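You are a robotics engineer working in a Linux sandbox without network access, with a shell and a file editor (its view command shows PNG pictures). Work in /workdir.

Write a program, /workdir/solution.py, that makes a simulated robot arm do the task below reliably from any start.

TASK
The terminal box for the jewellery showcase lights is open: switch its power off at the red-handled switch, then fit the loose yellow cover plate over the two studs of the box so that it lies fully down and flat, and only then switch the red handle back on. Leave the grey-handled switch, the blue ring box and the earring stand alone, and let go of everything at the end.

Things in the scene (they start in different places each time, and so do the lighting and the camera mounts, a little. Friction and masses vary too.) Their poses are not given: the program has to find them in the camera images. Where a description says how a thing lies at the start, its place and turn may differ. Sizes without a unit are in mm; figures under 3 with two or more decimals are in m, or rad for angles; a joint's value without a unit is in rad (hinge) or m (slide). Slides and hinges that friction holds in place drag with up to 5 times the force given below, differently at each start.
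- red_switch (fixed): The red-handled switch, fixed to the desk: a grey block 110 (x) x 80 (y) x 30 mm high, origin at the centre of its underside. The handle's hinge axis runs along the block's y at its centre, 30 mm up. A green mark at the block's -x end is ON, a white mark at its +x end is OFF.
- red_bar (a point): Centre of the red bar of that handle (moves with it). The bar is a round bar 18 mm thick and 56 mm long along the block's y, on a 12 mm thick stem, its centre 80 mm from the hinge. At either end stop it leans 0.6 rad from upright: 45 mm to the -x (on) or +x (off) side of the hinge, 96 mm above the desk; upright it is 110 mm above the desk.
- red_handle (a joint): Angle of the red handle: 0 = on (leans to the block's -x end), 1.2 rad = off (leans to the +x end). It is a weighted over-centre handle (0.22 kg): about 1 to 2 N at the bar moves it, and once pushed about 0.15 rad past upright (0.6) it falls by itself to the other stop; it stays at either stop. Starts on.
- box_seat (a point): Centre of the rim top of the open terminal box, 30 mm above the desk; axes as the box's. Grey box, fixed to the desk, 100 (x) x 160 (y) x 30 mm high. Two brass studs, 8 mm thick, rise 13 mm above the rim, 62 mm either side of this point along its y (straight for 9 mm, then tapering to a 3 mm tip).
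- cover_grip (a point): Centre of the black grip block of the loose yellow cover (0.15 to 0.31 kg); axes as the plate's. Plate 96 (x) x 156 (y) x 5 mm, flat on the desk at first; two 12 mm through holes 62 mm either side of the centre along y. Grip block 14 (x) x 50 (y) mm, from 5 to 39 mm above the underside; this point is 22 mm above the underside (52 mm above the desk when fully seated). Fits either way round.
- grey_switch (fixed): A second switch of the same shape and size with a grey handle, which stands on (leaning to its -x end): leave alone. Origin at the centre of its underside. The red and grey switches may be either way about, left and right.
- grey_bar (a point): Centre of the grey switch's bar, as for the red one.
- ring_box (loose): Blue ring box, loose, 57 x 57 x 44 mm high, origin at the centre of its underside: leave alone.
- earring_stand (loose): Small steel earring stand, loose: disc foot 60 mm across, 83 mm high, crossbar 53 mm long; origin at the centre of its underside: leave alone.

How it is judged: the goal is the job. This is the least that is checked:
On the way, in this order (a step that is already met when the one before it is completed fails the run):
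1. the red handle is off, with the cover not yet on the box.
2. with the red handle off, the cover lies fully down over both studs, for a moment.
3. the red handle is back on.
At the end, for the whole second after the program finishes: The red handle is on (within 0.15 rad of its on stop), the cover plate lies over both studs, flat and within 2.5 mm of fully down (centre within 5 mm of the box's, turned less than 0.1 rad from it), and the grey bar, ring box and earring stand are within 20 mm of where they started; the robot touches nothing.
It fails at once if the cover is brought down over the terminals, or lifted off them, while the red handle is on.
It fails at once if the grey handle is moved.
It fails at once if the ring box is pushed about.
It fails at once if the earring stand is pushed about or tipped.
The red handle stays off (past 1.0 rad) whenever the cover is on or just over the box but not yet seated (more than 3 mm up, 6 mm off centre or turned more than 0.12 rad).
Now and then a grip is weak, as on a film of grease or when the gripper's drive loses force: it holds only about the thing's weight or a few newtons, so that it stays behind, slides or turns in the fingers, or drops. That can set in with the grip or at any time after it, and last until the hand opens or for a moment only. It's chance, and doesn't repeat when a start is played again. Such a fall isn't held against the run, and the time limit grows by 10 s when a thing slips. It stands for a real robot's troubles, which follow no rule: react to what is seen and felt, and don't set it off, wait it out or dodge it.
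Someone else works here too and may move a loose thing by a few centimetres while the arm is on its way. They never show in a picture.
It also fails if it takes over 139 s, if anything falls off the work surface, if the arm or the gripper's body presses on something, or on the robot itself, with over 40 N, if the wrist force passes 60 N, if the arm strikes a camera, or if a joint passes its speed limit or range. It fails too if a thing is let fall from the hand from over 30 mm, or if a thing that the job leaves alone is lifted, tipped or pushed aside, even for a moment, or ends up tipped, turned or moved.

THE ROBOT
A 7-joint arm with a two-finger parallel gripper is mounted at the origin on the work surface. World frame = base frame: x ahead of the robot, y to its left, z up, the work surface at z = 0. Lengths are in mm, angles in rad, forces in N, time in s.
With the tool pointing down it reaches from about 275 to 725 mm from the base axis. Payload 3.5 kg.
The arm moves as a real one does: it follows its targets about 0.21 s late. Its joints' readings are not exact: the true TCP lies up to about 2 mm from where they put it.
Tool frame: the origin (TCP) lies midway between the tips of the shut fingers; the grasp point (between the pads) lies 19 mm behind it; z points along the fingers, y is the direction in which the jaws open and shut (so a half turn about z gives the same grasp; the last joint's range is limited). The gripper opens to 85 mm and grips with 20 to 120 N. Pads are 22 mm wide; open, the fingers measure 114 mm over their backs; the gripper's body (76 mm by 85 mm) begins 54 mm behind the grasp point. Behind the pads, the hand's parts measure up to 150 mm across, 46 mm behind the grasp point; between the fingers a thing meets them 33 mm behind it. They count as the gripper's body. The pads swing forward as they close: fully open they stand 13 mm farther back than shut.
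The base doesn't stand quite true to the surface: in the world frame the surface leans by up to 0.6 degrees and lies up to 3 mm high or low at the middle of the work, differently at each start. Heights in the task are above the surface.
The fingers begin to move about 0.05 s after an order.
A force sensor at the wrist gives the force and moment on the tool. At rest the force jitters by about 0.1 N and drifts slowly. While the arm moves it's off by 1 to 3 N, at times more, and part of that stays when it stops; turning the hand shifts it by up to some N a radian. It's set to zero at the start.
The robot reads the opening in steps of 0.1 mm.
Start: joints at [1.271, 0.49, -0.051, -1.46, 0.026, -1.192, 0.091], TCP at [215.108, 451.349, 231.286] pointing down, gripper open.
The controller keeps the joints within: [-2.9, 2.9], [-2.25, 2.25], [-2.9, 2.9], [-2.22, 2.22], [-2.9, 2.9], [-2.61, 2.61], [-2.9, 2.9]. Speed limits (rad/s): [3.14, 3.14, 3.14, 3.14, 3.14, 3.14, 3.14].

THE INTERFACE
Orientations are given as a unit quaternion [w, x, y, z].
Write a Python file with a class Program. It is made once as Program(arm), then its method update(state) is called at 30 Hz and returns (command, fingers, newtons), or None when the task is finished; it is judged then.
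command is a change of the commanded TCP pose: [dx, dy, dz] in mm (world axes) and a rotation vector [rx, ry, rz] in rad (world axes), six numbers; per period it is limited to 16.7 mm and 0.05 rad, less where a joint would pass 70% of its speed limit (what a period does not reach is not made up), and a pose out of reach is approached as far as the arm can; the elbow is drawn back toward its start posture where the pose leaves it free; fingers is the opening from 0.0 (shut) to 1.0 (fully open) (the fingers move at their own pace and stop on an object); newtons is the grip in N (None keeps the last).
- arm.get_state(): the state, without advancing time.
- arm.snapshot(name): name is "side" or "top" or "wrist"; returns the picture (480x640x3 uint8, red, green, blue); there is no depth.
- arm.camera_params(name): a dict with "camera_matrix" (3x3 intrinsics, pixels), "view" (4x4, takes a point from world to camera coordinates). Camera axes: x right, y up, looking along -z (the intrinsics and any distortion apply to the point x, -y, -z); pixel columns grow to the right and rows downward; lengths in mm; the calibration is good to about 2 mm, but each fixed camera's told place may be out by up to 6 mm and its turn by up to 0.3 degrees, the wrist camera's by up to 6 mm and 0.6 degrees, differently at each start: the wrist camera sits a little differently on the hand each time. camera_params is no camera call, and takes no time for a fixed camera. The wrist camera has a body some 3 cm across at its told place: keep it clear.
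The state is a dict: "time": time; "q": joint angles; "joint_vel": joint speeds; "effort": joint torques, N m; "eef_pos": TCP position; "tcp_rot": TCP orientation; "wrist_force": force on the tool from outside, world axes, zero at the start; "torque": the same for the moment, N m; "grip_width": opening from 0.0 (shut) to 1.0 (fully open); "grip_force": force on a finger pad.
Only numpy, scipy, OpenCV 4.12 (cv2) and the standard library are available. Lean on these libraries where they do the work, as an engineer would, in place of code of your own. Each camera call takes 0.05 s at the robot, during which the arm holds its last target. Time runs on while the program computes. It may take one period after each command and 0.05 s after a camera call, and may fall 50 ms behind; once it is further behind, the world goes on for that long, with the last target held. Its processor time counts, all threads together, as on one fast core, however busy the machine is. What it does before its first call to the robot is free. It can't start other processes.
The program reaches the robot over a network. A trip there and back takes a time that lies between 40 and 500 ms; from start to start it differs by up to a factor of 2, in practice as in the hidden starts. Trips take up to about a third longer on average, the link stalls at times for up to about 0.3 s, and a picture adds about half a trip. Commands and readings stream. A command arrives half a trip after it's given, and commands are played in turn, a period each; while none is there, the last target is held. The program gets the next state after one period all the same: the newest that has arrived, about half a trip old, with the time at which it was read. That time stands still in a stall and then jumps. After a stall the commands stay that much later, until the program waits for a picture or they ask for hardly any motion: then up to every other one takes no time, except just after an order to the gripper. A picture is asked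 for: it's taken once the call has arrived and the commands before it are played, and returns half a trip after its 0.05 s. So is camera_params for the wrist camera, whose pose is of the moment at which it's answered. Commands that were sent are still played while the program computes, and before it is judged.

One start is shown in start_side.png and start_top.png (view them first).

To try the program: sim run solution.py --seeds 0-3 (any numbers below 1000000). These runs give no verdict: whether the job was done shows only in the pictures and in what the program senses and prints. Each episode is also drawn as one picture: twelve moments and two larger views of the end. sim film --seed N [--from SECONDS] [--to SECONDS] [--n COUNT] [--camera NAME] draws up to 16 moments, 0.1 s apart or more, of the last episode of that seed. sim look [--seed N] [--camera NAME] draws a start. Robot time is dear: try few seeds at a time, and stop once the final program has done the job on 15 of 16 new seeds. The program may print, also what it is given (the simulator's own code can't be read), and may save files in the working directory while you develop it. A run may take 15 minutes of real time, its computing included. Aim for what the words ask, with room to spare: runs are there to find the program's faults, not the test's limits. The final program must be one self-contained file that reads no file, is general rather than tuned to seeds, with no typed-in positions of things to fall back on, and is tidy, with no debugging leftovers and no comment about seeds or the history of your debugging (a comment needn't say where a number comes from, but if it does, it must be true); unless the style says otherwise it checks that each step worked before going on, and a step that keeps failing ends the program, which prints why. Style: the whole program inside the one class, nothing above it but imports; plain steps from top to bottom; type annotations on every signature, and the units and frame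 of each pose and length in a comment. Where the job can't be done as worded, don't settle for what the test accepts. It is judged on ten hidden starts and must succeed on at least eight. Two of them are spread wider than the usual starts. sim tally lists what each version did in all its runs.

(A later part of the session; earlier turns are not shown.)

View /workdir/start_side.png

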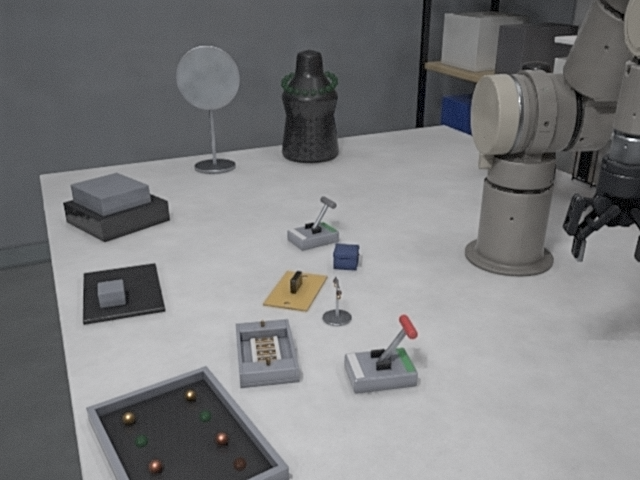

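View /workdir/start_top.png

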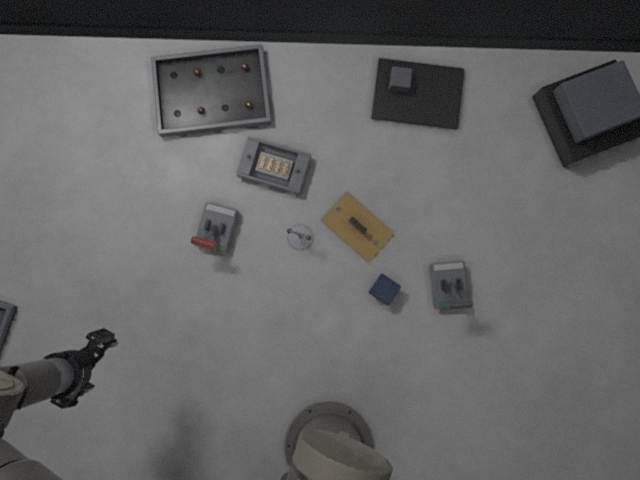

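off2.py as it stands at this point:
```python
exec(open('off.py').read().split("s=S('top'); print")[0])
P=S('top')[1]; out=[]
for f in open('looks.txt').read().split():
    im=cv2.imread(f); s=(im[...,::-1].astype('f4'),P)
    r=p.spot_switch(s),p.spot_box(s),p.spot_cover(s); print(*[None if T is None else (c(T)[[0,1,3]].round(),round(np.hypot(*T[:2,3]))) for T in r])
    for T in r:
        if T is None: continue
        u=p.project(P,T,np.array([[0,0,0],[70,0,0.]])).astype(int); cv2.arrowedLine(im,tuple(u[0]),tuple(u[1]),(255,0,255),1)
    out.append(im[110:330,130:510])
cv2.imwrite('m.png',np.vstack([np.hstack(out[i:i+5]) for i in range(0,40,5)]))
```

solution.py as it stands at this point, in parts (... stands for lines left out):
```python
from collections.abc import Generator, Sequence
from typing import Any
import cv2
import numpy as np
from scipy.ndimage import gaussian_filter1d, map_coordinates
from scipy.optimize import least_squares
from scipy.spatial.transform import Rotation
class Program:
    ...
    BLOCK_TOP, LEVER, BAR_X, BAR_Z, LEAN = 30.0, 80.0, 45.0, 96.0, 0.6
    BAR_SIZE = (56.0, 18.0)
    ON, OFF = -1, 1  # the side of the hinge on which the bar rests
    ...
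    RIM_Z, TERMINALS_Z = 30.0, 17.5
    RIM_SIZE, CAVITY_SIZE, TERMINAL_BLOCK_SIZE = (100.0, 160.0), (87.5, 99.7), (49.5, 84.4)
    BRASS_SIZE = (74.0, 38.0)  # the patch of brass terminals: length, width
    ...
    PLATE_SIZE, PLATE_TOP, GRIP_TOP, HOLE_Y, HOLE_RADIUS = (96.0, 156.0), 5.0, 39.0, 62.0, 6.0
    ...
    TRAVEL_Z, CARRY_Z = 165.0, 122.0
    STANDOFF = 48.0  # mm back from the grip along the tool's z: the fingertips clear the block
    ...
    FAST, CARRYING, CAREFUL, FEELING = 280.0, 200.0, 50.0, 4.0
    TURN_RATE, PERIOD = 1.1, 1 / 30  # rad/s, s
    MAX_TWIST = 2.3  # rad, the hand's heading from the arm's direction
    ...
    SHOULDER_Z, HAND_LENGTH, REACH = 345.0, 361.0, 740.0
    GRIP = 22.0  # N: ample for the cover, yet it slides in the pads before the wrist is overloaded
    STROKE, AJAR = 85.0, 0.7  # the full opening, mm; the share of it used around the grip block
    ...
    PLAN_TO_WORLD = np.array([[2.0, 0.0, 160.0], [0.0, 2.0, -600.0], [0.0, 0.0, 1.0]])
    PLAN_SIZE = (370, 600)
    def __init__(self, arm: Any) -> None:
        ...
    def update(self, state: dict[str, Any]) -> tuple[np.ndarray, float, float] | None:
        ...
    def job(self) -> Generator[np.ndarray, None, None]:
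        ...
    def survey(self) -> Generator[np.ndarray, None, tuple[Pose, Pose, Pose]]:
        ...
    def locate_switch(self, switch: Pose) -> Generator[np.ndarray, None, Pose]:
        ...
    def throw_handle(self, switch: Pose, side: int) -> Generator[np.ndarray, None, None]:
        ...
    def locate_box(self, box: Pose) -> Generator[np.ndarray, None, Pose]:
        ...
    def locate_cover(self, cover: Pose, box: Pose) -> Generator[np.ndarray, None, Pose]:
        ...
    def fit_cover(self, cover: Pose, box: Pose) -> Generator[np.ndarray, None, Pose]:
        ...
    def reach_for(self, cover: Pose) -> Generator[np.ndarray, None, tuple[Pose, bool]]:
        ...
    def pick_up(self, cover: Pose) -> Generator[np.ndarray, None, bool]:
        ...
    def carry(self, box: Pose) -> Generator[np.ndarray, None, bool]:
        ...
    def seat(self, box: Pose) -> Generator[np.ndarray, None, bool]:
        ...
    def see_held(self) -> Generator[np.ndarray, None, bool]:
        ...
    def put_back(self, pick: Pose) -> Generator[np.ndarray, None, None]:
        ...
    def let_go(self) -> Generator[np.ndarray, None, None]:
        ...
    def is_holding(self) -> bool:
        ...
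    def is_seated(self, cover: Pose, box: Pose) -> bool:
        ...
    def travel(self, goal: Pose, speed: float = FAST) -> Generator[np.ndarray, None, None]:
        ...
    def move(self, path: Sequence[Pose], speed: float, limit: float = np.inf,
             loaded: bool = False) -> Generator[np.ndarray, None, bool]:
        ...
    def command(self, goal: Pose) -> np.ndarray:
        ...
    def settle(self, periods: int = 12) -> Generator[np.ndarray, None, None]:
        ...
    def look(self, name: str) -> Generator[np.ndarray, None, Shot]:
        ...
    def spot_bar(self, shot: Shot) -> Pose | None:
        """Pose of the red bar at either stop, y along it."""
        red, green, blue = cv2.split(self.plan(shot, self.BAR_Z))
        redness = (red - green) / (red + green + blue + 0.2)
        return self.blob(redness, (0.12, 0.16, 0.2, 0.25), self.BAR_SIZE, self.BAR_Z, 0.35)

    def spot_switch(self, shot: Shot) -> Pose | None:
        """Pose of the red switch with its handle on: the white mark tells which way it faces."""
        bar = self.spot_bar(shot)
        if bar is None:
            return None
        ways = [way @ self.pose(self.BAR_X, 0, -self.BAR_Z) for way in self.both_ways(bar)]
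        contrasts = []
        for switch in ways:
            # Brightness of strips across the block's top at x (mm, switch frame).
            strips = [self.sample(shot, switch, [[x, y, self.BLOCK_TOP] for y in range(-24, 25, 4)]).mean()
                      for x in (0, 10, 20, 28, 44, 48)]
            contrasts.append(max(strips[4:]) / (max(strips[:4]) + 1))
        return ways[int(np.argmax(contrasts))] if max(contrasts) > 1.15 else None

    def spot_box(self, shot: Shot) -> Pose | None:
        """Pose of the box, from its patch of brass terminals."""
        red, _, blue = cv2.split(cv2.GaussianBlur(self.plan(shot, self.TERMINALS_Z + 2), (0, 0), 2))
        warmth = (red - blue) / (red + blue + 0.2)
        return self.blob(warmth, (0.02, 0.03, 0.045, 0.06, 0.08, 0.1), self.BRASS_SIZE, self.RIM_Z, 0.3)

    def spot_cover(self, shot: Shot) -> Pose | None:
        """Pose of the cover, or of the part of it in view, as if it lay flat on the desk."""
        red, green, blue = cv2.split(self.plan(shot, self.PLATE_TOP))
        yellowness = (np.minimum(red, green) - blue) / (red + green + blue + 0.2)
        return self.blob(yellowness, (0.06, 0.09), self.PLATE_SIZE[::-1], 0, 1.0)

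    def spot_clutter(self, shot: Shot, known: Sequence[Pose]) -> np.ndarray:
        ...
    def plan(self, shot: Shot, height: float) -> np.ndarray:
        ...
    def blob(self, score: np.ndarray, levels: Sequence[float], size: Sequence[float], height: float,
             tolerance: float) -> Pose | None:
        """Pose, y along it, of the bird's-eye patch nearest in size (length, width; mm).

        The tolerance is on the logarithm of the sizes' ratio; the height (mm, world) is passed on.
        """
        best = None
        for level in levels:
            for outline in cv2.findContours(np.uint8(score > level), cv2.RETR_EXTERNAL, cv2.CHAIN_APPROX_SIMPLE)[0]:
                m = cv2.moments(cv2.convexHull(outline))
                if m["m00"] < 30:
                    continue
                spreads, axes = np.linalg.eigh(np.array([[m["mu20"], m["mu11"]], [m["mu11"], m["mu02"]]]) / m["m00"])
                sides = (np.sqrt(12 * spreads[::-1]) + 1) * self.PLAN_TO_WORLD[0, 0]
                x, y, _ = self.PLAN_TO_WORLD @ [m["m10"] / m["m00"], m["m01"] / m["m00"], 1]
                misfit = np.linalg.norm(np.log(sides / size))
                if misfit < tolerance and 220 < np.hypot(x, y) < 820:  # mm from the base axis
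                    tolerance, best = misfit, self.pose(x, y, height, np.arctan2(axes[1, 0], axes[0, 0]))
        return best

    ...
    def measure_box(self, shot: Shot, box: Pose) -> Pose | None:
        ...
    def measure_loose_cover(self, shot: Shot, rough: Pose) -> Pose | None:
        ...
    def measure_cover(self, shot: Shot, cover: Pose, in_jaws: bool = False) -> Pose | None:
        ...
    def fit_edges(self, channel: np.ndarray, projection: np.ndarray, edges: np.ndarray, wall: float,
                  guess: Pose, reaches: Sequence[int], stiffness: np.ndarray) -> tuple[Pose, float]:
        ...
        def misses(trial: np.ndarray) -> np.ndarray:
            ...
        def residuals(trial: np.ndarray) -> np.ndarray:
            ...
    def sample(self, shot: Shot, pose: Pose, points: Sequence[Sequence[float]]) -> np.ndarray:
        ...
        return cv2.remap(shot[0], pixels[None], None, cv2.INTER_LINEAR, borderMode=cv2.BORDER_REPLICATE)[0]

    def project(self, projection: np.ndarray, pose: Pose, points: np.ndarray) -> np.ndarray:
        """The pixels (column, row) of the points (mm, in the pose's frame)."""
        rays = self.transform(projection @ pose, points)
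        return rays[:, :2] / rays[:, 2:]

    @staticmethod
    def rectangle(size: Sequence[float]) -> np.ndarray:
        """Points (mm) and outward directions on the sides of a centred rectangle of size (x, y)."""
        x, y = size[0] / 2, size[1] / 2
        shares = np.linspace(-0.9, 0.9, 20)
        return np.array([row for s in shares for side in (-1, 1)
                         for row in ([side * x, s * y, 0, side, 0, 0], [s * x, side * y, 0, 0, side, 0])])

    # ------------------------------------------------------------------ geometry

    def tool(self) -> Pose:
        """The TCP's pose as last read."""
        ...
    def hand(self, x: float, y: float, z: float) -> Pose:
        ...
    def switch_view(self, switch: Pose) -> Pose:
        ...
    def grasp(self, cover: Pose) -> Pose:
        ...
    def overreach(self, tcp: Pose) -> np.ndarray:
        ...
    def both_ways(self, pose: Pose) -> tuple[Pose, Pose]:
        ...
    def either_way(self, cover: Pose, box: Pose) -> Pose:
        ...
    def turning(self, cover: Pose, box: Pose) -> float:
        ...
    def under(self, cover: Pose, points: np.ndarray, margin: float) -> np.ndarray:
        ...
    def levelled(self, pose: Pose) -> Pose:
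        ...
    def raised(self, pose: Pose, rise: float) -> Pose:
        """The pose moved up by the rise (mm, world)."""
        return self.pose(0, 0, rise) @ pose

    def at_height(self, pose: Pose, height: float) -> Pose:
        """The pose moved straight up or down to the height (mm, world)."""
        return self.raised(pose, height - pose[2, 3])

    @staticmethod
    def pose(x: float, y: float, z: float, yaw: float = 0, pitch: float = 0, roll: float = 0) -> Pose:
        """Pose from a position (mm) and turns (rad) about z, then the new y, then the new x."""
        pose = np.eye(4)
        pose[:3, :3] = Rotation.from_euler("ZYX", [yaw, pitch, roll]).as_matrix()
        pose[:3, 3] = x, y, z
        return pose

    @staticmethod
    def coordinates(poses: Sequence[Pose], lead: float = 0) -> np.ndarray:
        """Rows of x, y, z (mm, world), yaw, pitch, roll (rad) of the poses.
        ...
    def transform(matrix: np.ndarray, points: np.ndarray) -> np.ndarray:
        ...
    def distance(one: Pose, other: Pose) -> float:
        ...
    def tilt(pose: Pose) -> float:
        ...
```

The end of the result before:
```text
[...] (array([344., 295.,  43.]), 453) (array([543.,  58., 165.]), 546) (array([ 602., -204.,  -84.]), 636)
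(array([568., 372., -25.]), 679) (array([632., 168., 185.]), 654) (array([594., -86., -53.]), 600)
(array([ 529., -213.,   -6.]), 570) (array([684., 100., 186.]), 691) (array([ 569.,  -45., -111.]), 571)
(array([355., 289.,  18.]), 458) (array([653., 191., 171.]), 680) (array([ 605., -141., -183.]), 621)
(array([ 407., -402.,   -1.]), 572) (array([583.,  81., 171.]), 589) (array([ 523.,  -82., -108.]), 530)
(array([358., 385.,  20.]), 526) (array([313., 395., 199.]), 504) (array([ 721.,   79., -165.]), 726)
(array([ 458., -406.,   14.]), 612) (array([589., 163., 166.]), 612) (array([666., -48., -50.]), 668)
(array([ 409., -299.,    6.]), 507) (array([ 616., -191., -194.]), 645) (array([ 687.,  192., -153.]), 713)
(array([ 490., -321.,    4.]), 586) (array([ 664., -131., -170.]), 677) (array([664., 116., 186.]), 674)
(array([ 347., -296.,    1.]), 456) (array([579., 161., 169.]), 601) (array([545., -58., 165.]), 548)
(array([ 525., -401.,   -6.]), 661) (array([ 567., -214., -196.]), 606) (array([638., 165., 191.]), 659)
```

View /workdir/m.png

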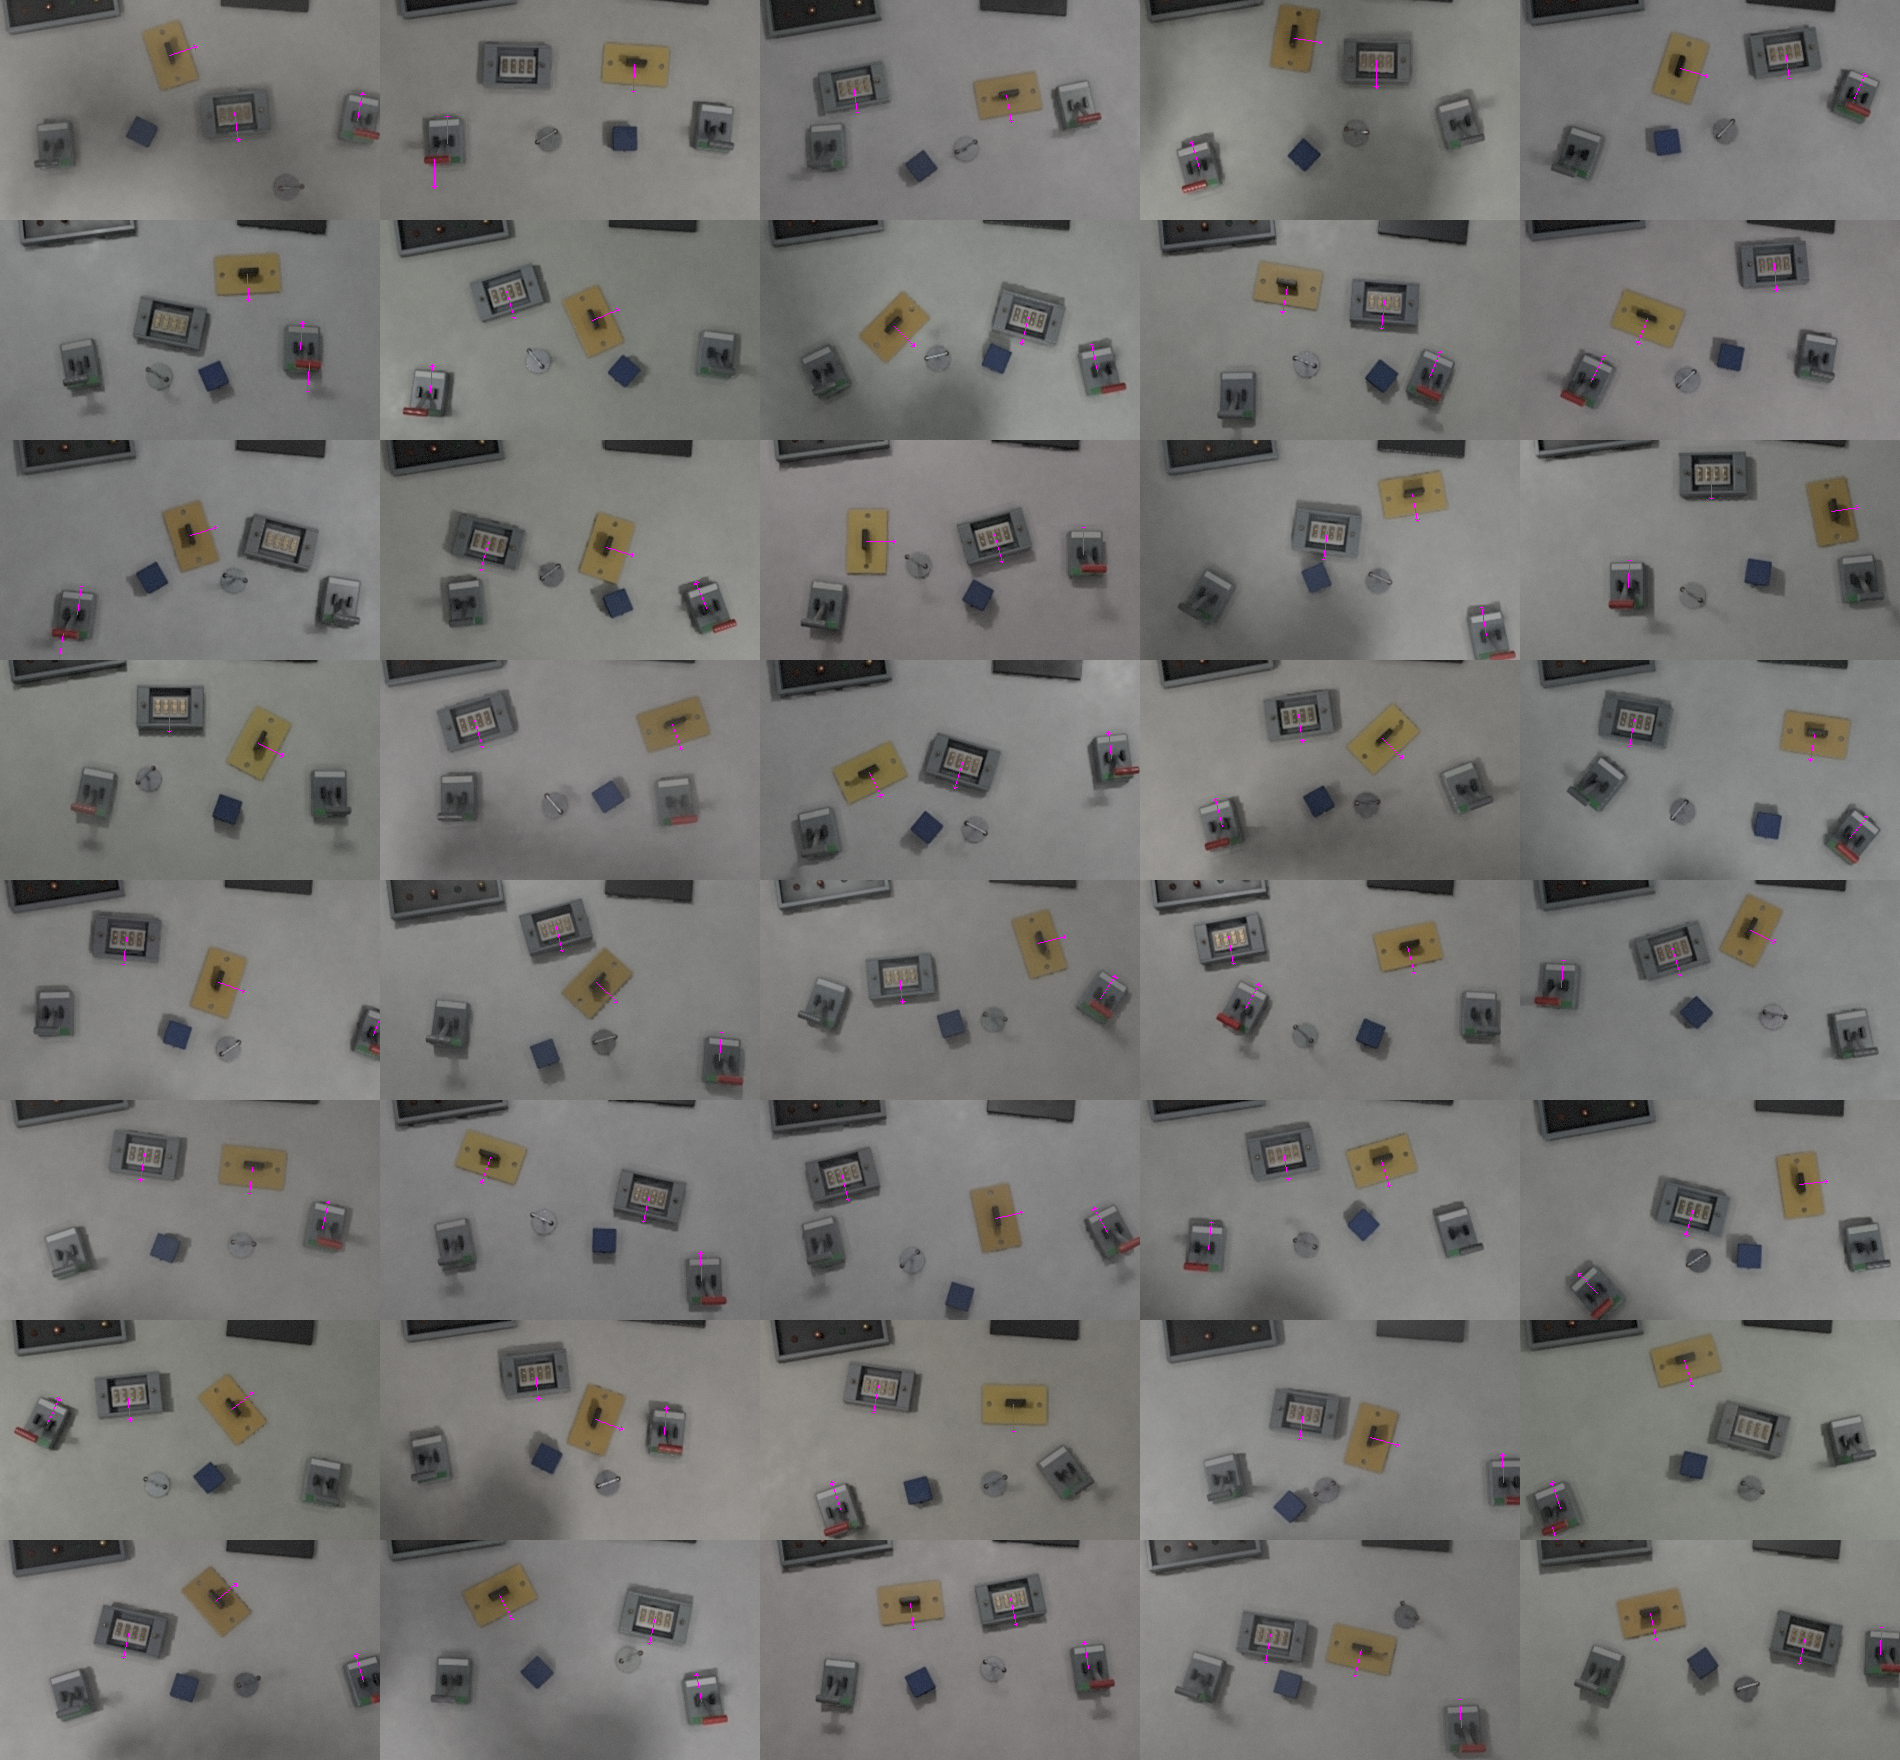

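```bash
cd /workdir; python3 - <<'E'
s=open('solution.py').read()
def R(a,b):
    global s
    assert s.count(a)==1,a
    s=s.replace(a,b)
R("""        redness = (red - green) / (red + green + blue + 0.2)
        return self.blob(redness, (0.12, 0.16, 0.2, 0.25), self.BAR_SIZE, self.BAR_Z, 0.35)""",
"""        redness = (red - green - np.maximum(green - blue, 0)) / (red + green + blue + 0.2)  # but not yellow
        return self.blob(redness, np.geomspace(0.035, 0.25, 8), self.BAR_SIZE, self.BAR_Z, 0.35)""")
R("""        red, _, blue = cv2.split(cv2.GaussianBlur(self.plan(shot, self.TERMINALS_Z + 2), (0, 0), 2))
        warmth = (red - blue) / (red + blue + 0.2)
        return self.blob(warmth, (0.02, 0.03, 0.045, 0.06, 0.08, 0.1), self.BRASS_SIZE, self.RIM_Z, 0.3)""",
"""        merged = cv2.GaussianBlur(self.plan(shot, self.TERMINALS_Z + 2), (0, 0), 2)
        return self.blob(self.yellowness(merged), np.geomspace(0.008, 0.07, 9), self.BRASS_SIZE, self.RIM_Z, 0.3)""")
R("""        red, green, blue = cv2.split(self.plan(shot, self.PLATE_TOP))
        yellowness = (np.minimum(red, green) - blue) / (red + green + blue + 0.2)
        return self.blob(yellowness, (0.06, 0.09), self.PLATE_SIZE[::-1], 0, 1.0)
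""","""        yellowness = self.yellowness(self.plan(shot, self.PLATE_TOP))
        return self.blob(yellowness, (0.04, 0.06, 0.09), self.PLATE_SIZE[::-1], 0, 0.9)
""")
R("""    def blob(""","""    @staticmethod
    def yellowness(plan: np.ndarray) -> np.ndarray:
        red, green, blue = cv2.split(plan)
        return (np.minimum(red, green) - blue) / (red + green + blue + 0.2)

    def blob(""")
open('solution.py','w').write(s)
E
for s in $(seq 140 199); do sim look --seed $s --camera top; done | awk '{print $2}' >> looks.txt
cat > off2.py <<'E'
exec(open('off.py').read().split("s=S('top'); print")[0])
import inspect,solution
src=open('solution.py').read().replace("        return best\n","        self.mis=round(tolerance,2)\n        return best\n").replace("        return ways[int(np.argmax(contrasts))]","        self.con=np.round(sorted(contrasts),2)\n        return ways[int(np.argmax(contrasts))]")
exec(src); p=Program(A())
P=S('top')[1]; out=[]
for i,f in enumerate(open('looks.txt').read().split()):
    im=cv2.imread(f); s=(im[...,::-1].astype('f4'),P); r=[];m=[]
    for fn in(p.spot_switch,p.spot_box,p.spot_cover): r.append(fn(s)); m.append(float(p.mis))
    if any(T is None for T in r) or m[0]>.15 or m[1]>.15 or m[2]>.1 or p.con[1]<1.3 or p.con[0]>1.05: print(100+i,[T is None for T in r],m,p.con)
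    for T in r:
        if T is None: continue
        u=p.project(P,T,np.array([[0,0,0],[70,0,0.]])).astype(int); cv2.arrowedLine(im,tuple(u[0]),tuple(u[1]),(255,0,255),2)
    out.append(cv2.resize(im[110:340,110:530],(280,153),interpolation=cv2.INTER_AREA))
out+=[out[0]*0]*5
cv2.imwrite('m.png',np.vstack([np.hstack(out[i:i+7]) for i in range(0,105,7)]))
E
python3 off2.py
```

View /workdir/m.png

```text
101 [False, False, False] [0.06, 0.24, 0.04] [1.   1.53]
102 [False, False, False] [0.09, 0.09, 0.02] [1.   1.23]
106 [False, False, False] [0.08, 0.23, 0.01] [0.96 1.28]
126 [False, False, False] [0.11, 0.07, 0.02] [1.06 1.53]
130 [False, True, False] [0.1, 0.3, 0.01] [0.99 1.43]
132 [False, False, False] [0.08, 0.19, 0.03] [0.98 1.31]
134 [False, False, False] [0.08, 0.23, 0.02] [0.98 1.61]
137 [False, False, False] [0.13, 0.06, 0.04] [1.06 1.73]
141 [False, False, False] [0.09, 0.29, 0.04] [1.   1.54]
155 [False, False, False] [0.13, 0.07, 0.03] [1.06 1.64]
159 [False, False, False] [0.13, 0.17, 0.03] [0.9 1.7]
171 [False, False, False] [0.1, 0.25, 0.01] [0.97 1.4 ]
196 [False, False, False] [0.1, 0.27, 0.02] [0.85 1.43]
199 [False, False, False] [0.05, 0.07, 0.04] [1.1  1.26]
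```

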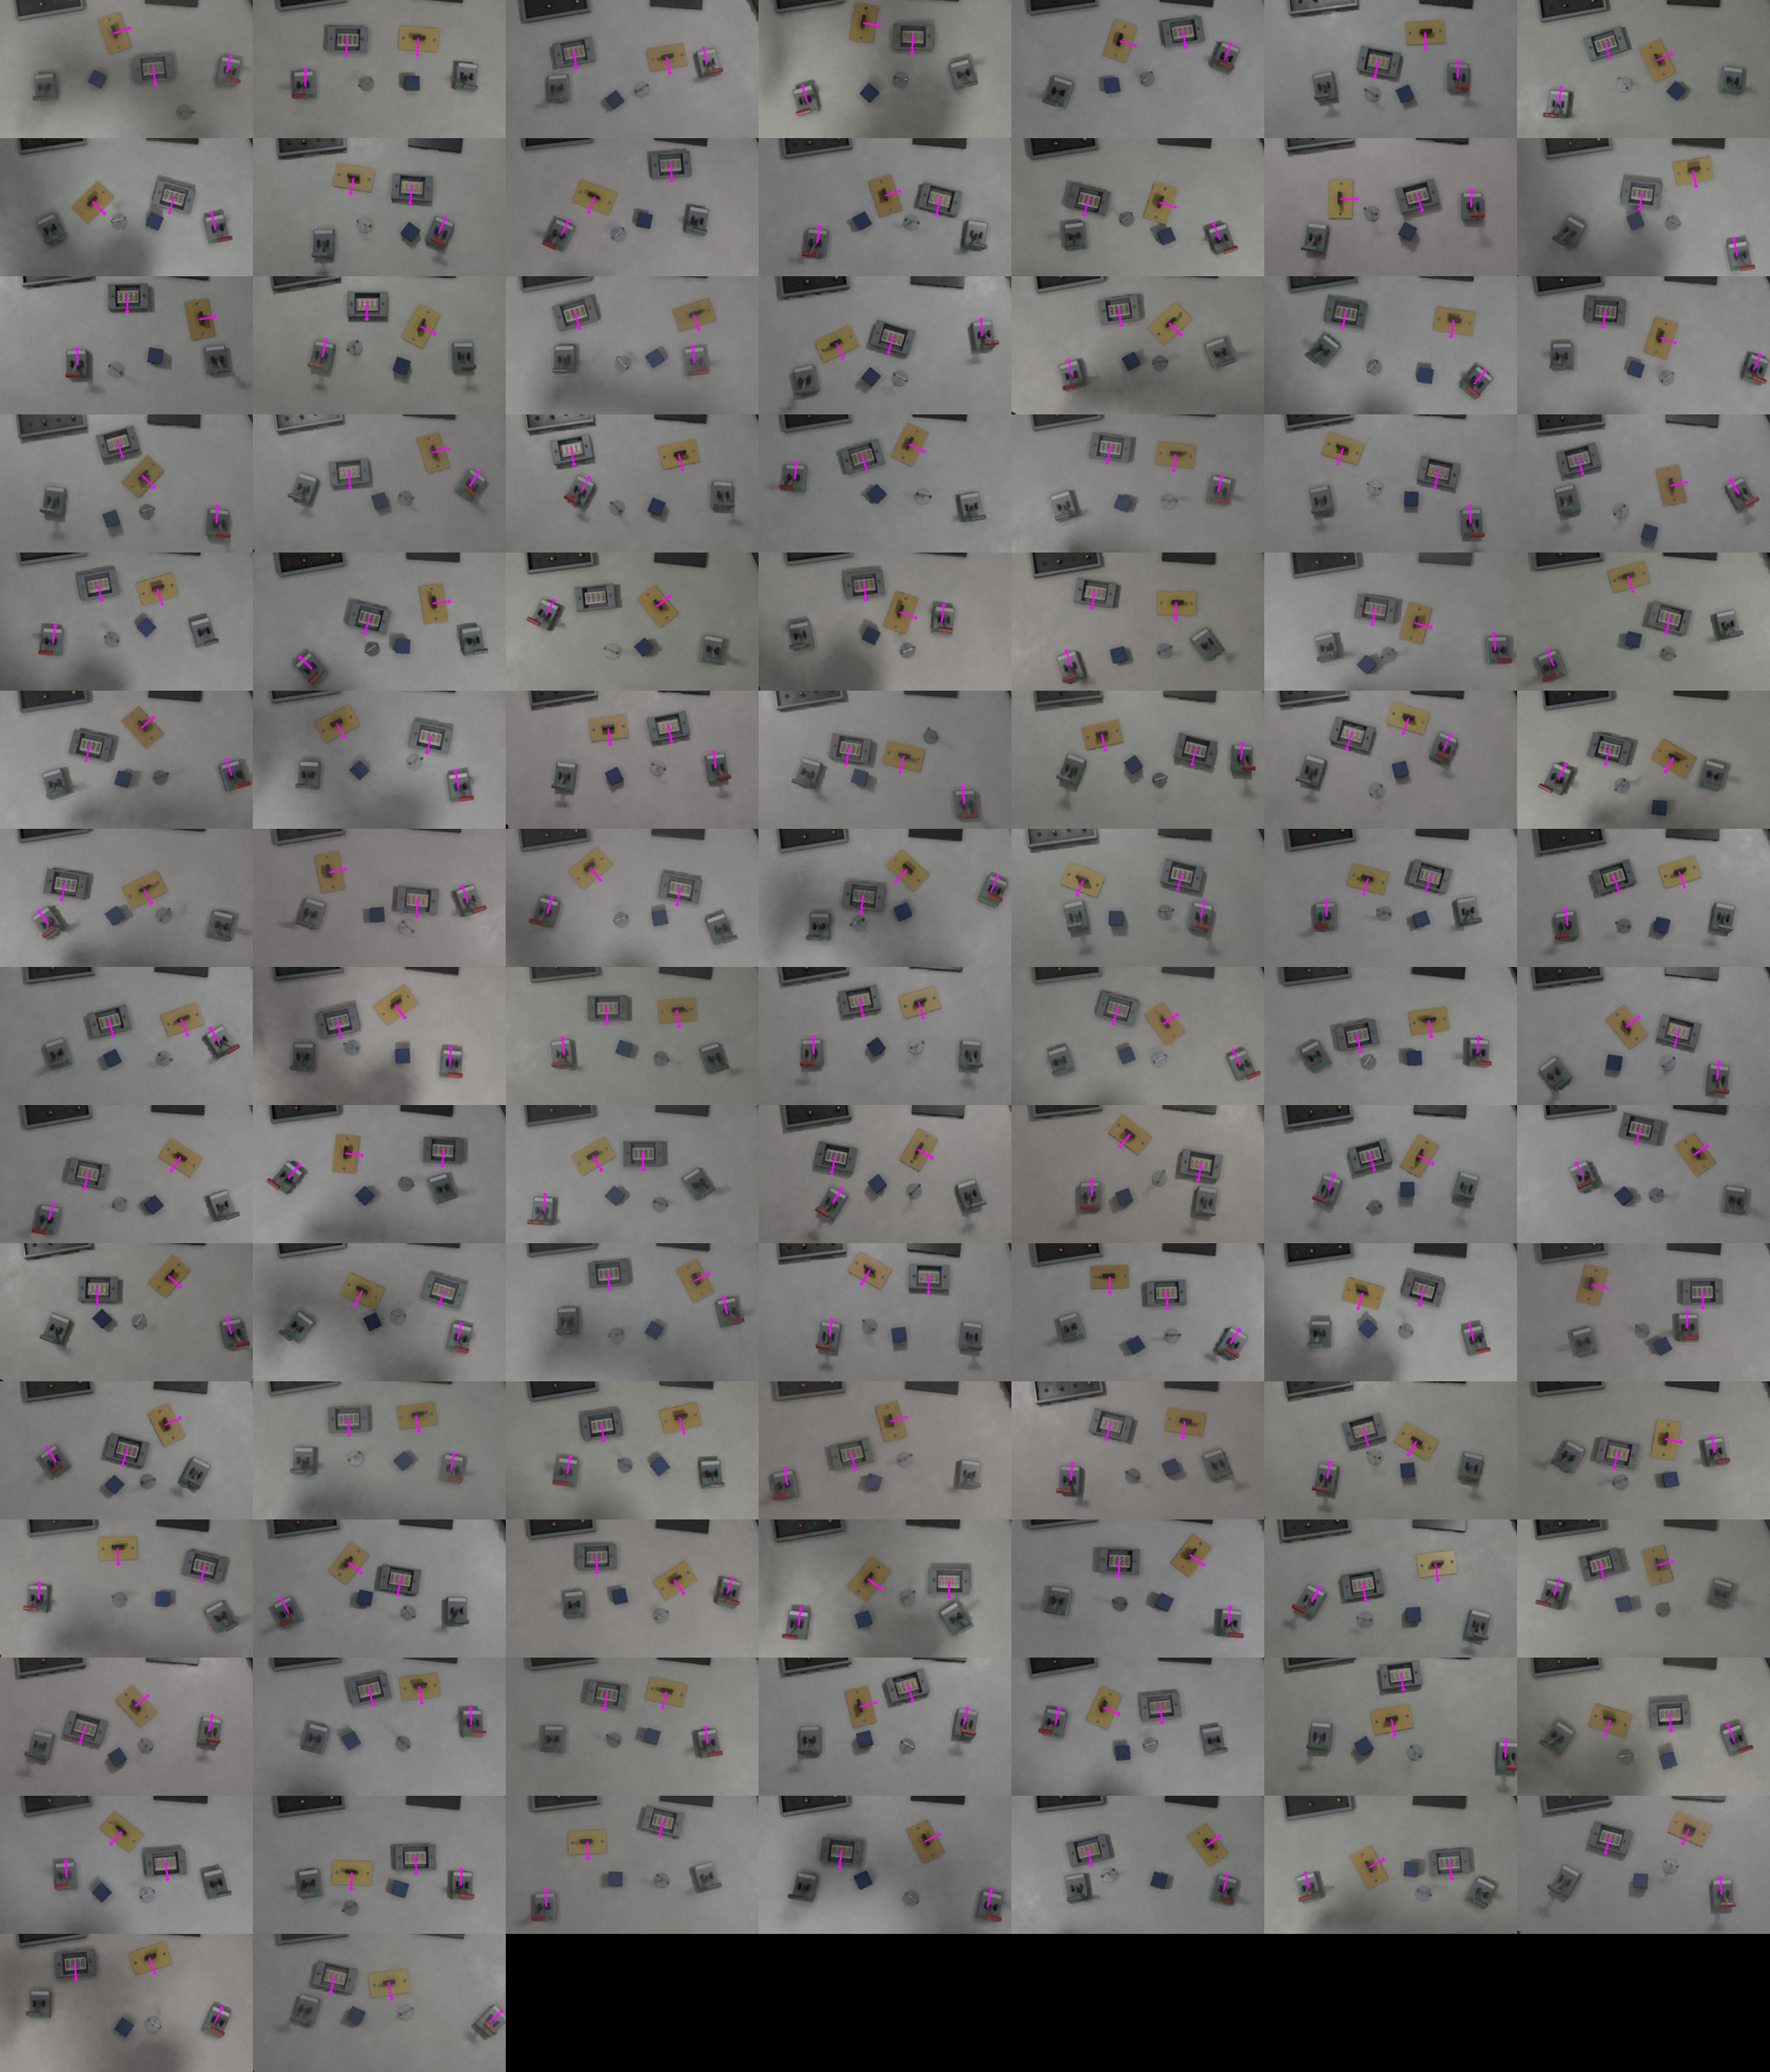

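```bash
cd /workdir; cat > off3.py <<'E'
exec(open('off.py').read().split("s=S('top'); print")[0])
P=S('top')[1]; L=open('looks.txt').read().split(); rows=[]
for i in (101,106,130,141,171,196,100,105):
    im=cv2.imread(L[i-100]); s=(im[...,::-1].astype('f4'),P); pl=p.plan(s,19.5)
    b=p.spot_box(s); xy=b[:2,3] if b is not None else (632,168)
    u,v=int((xy[0]-160)/2),int((xy[1]+600)/2); cr=lambda a:cv2.resize(a[v-45:v+45,u-35:u+35],None,fx=3,fy=3)
    y=p.yellowness(cv2.GaussianBlur(pl,(0,0),2)); print(i,cr(y).max())
    rows.append(np.vstack([np.clip(cr(pl)[...,::-1]*170,0,255).astype('u1'),cv2.applyColorMap(np.clip((cr(y)+.04)*2000,0,255).astype('u1'),cv2.COLORMAP_TURBO)]))
cv2.imwrite('m.png',np.hstack(rows))
E
python3 off3.py
```

View /workdir/m.png

```text
101 0.027166143
106 0.02723694
130 0.027160738
141 0.024044061
171 0.018764326
196 0.025658278
100 0.034590743
105 0.057950385
```

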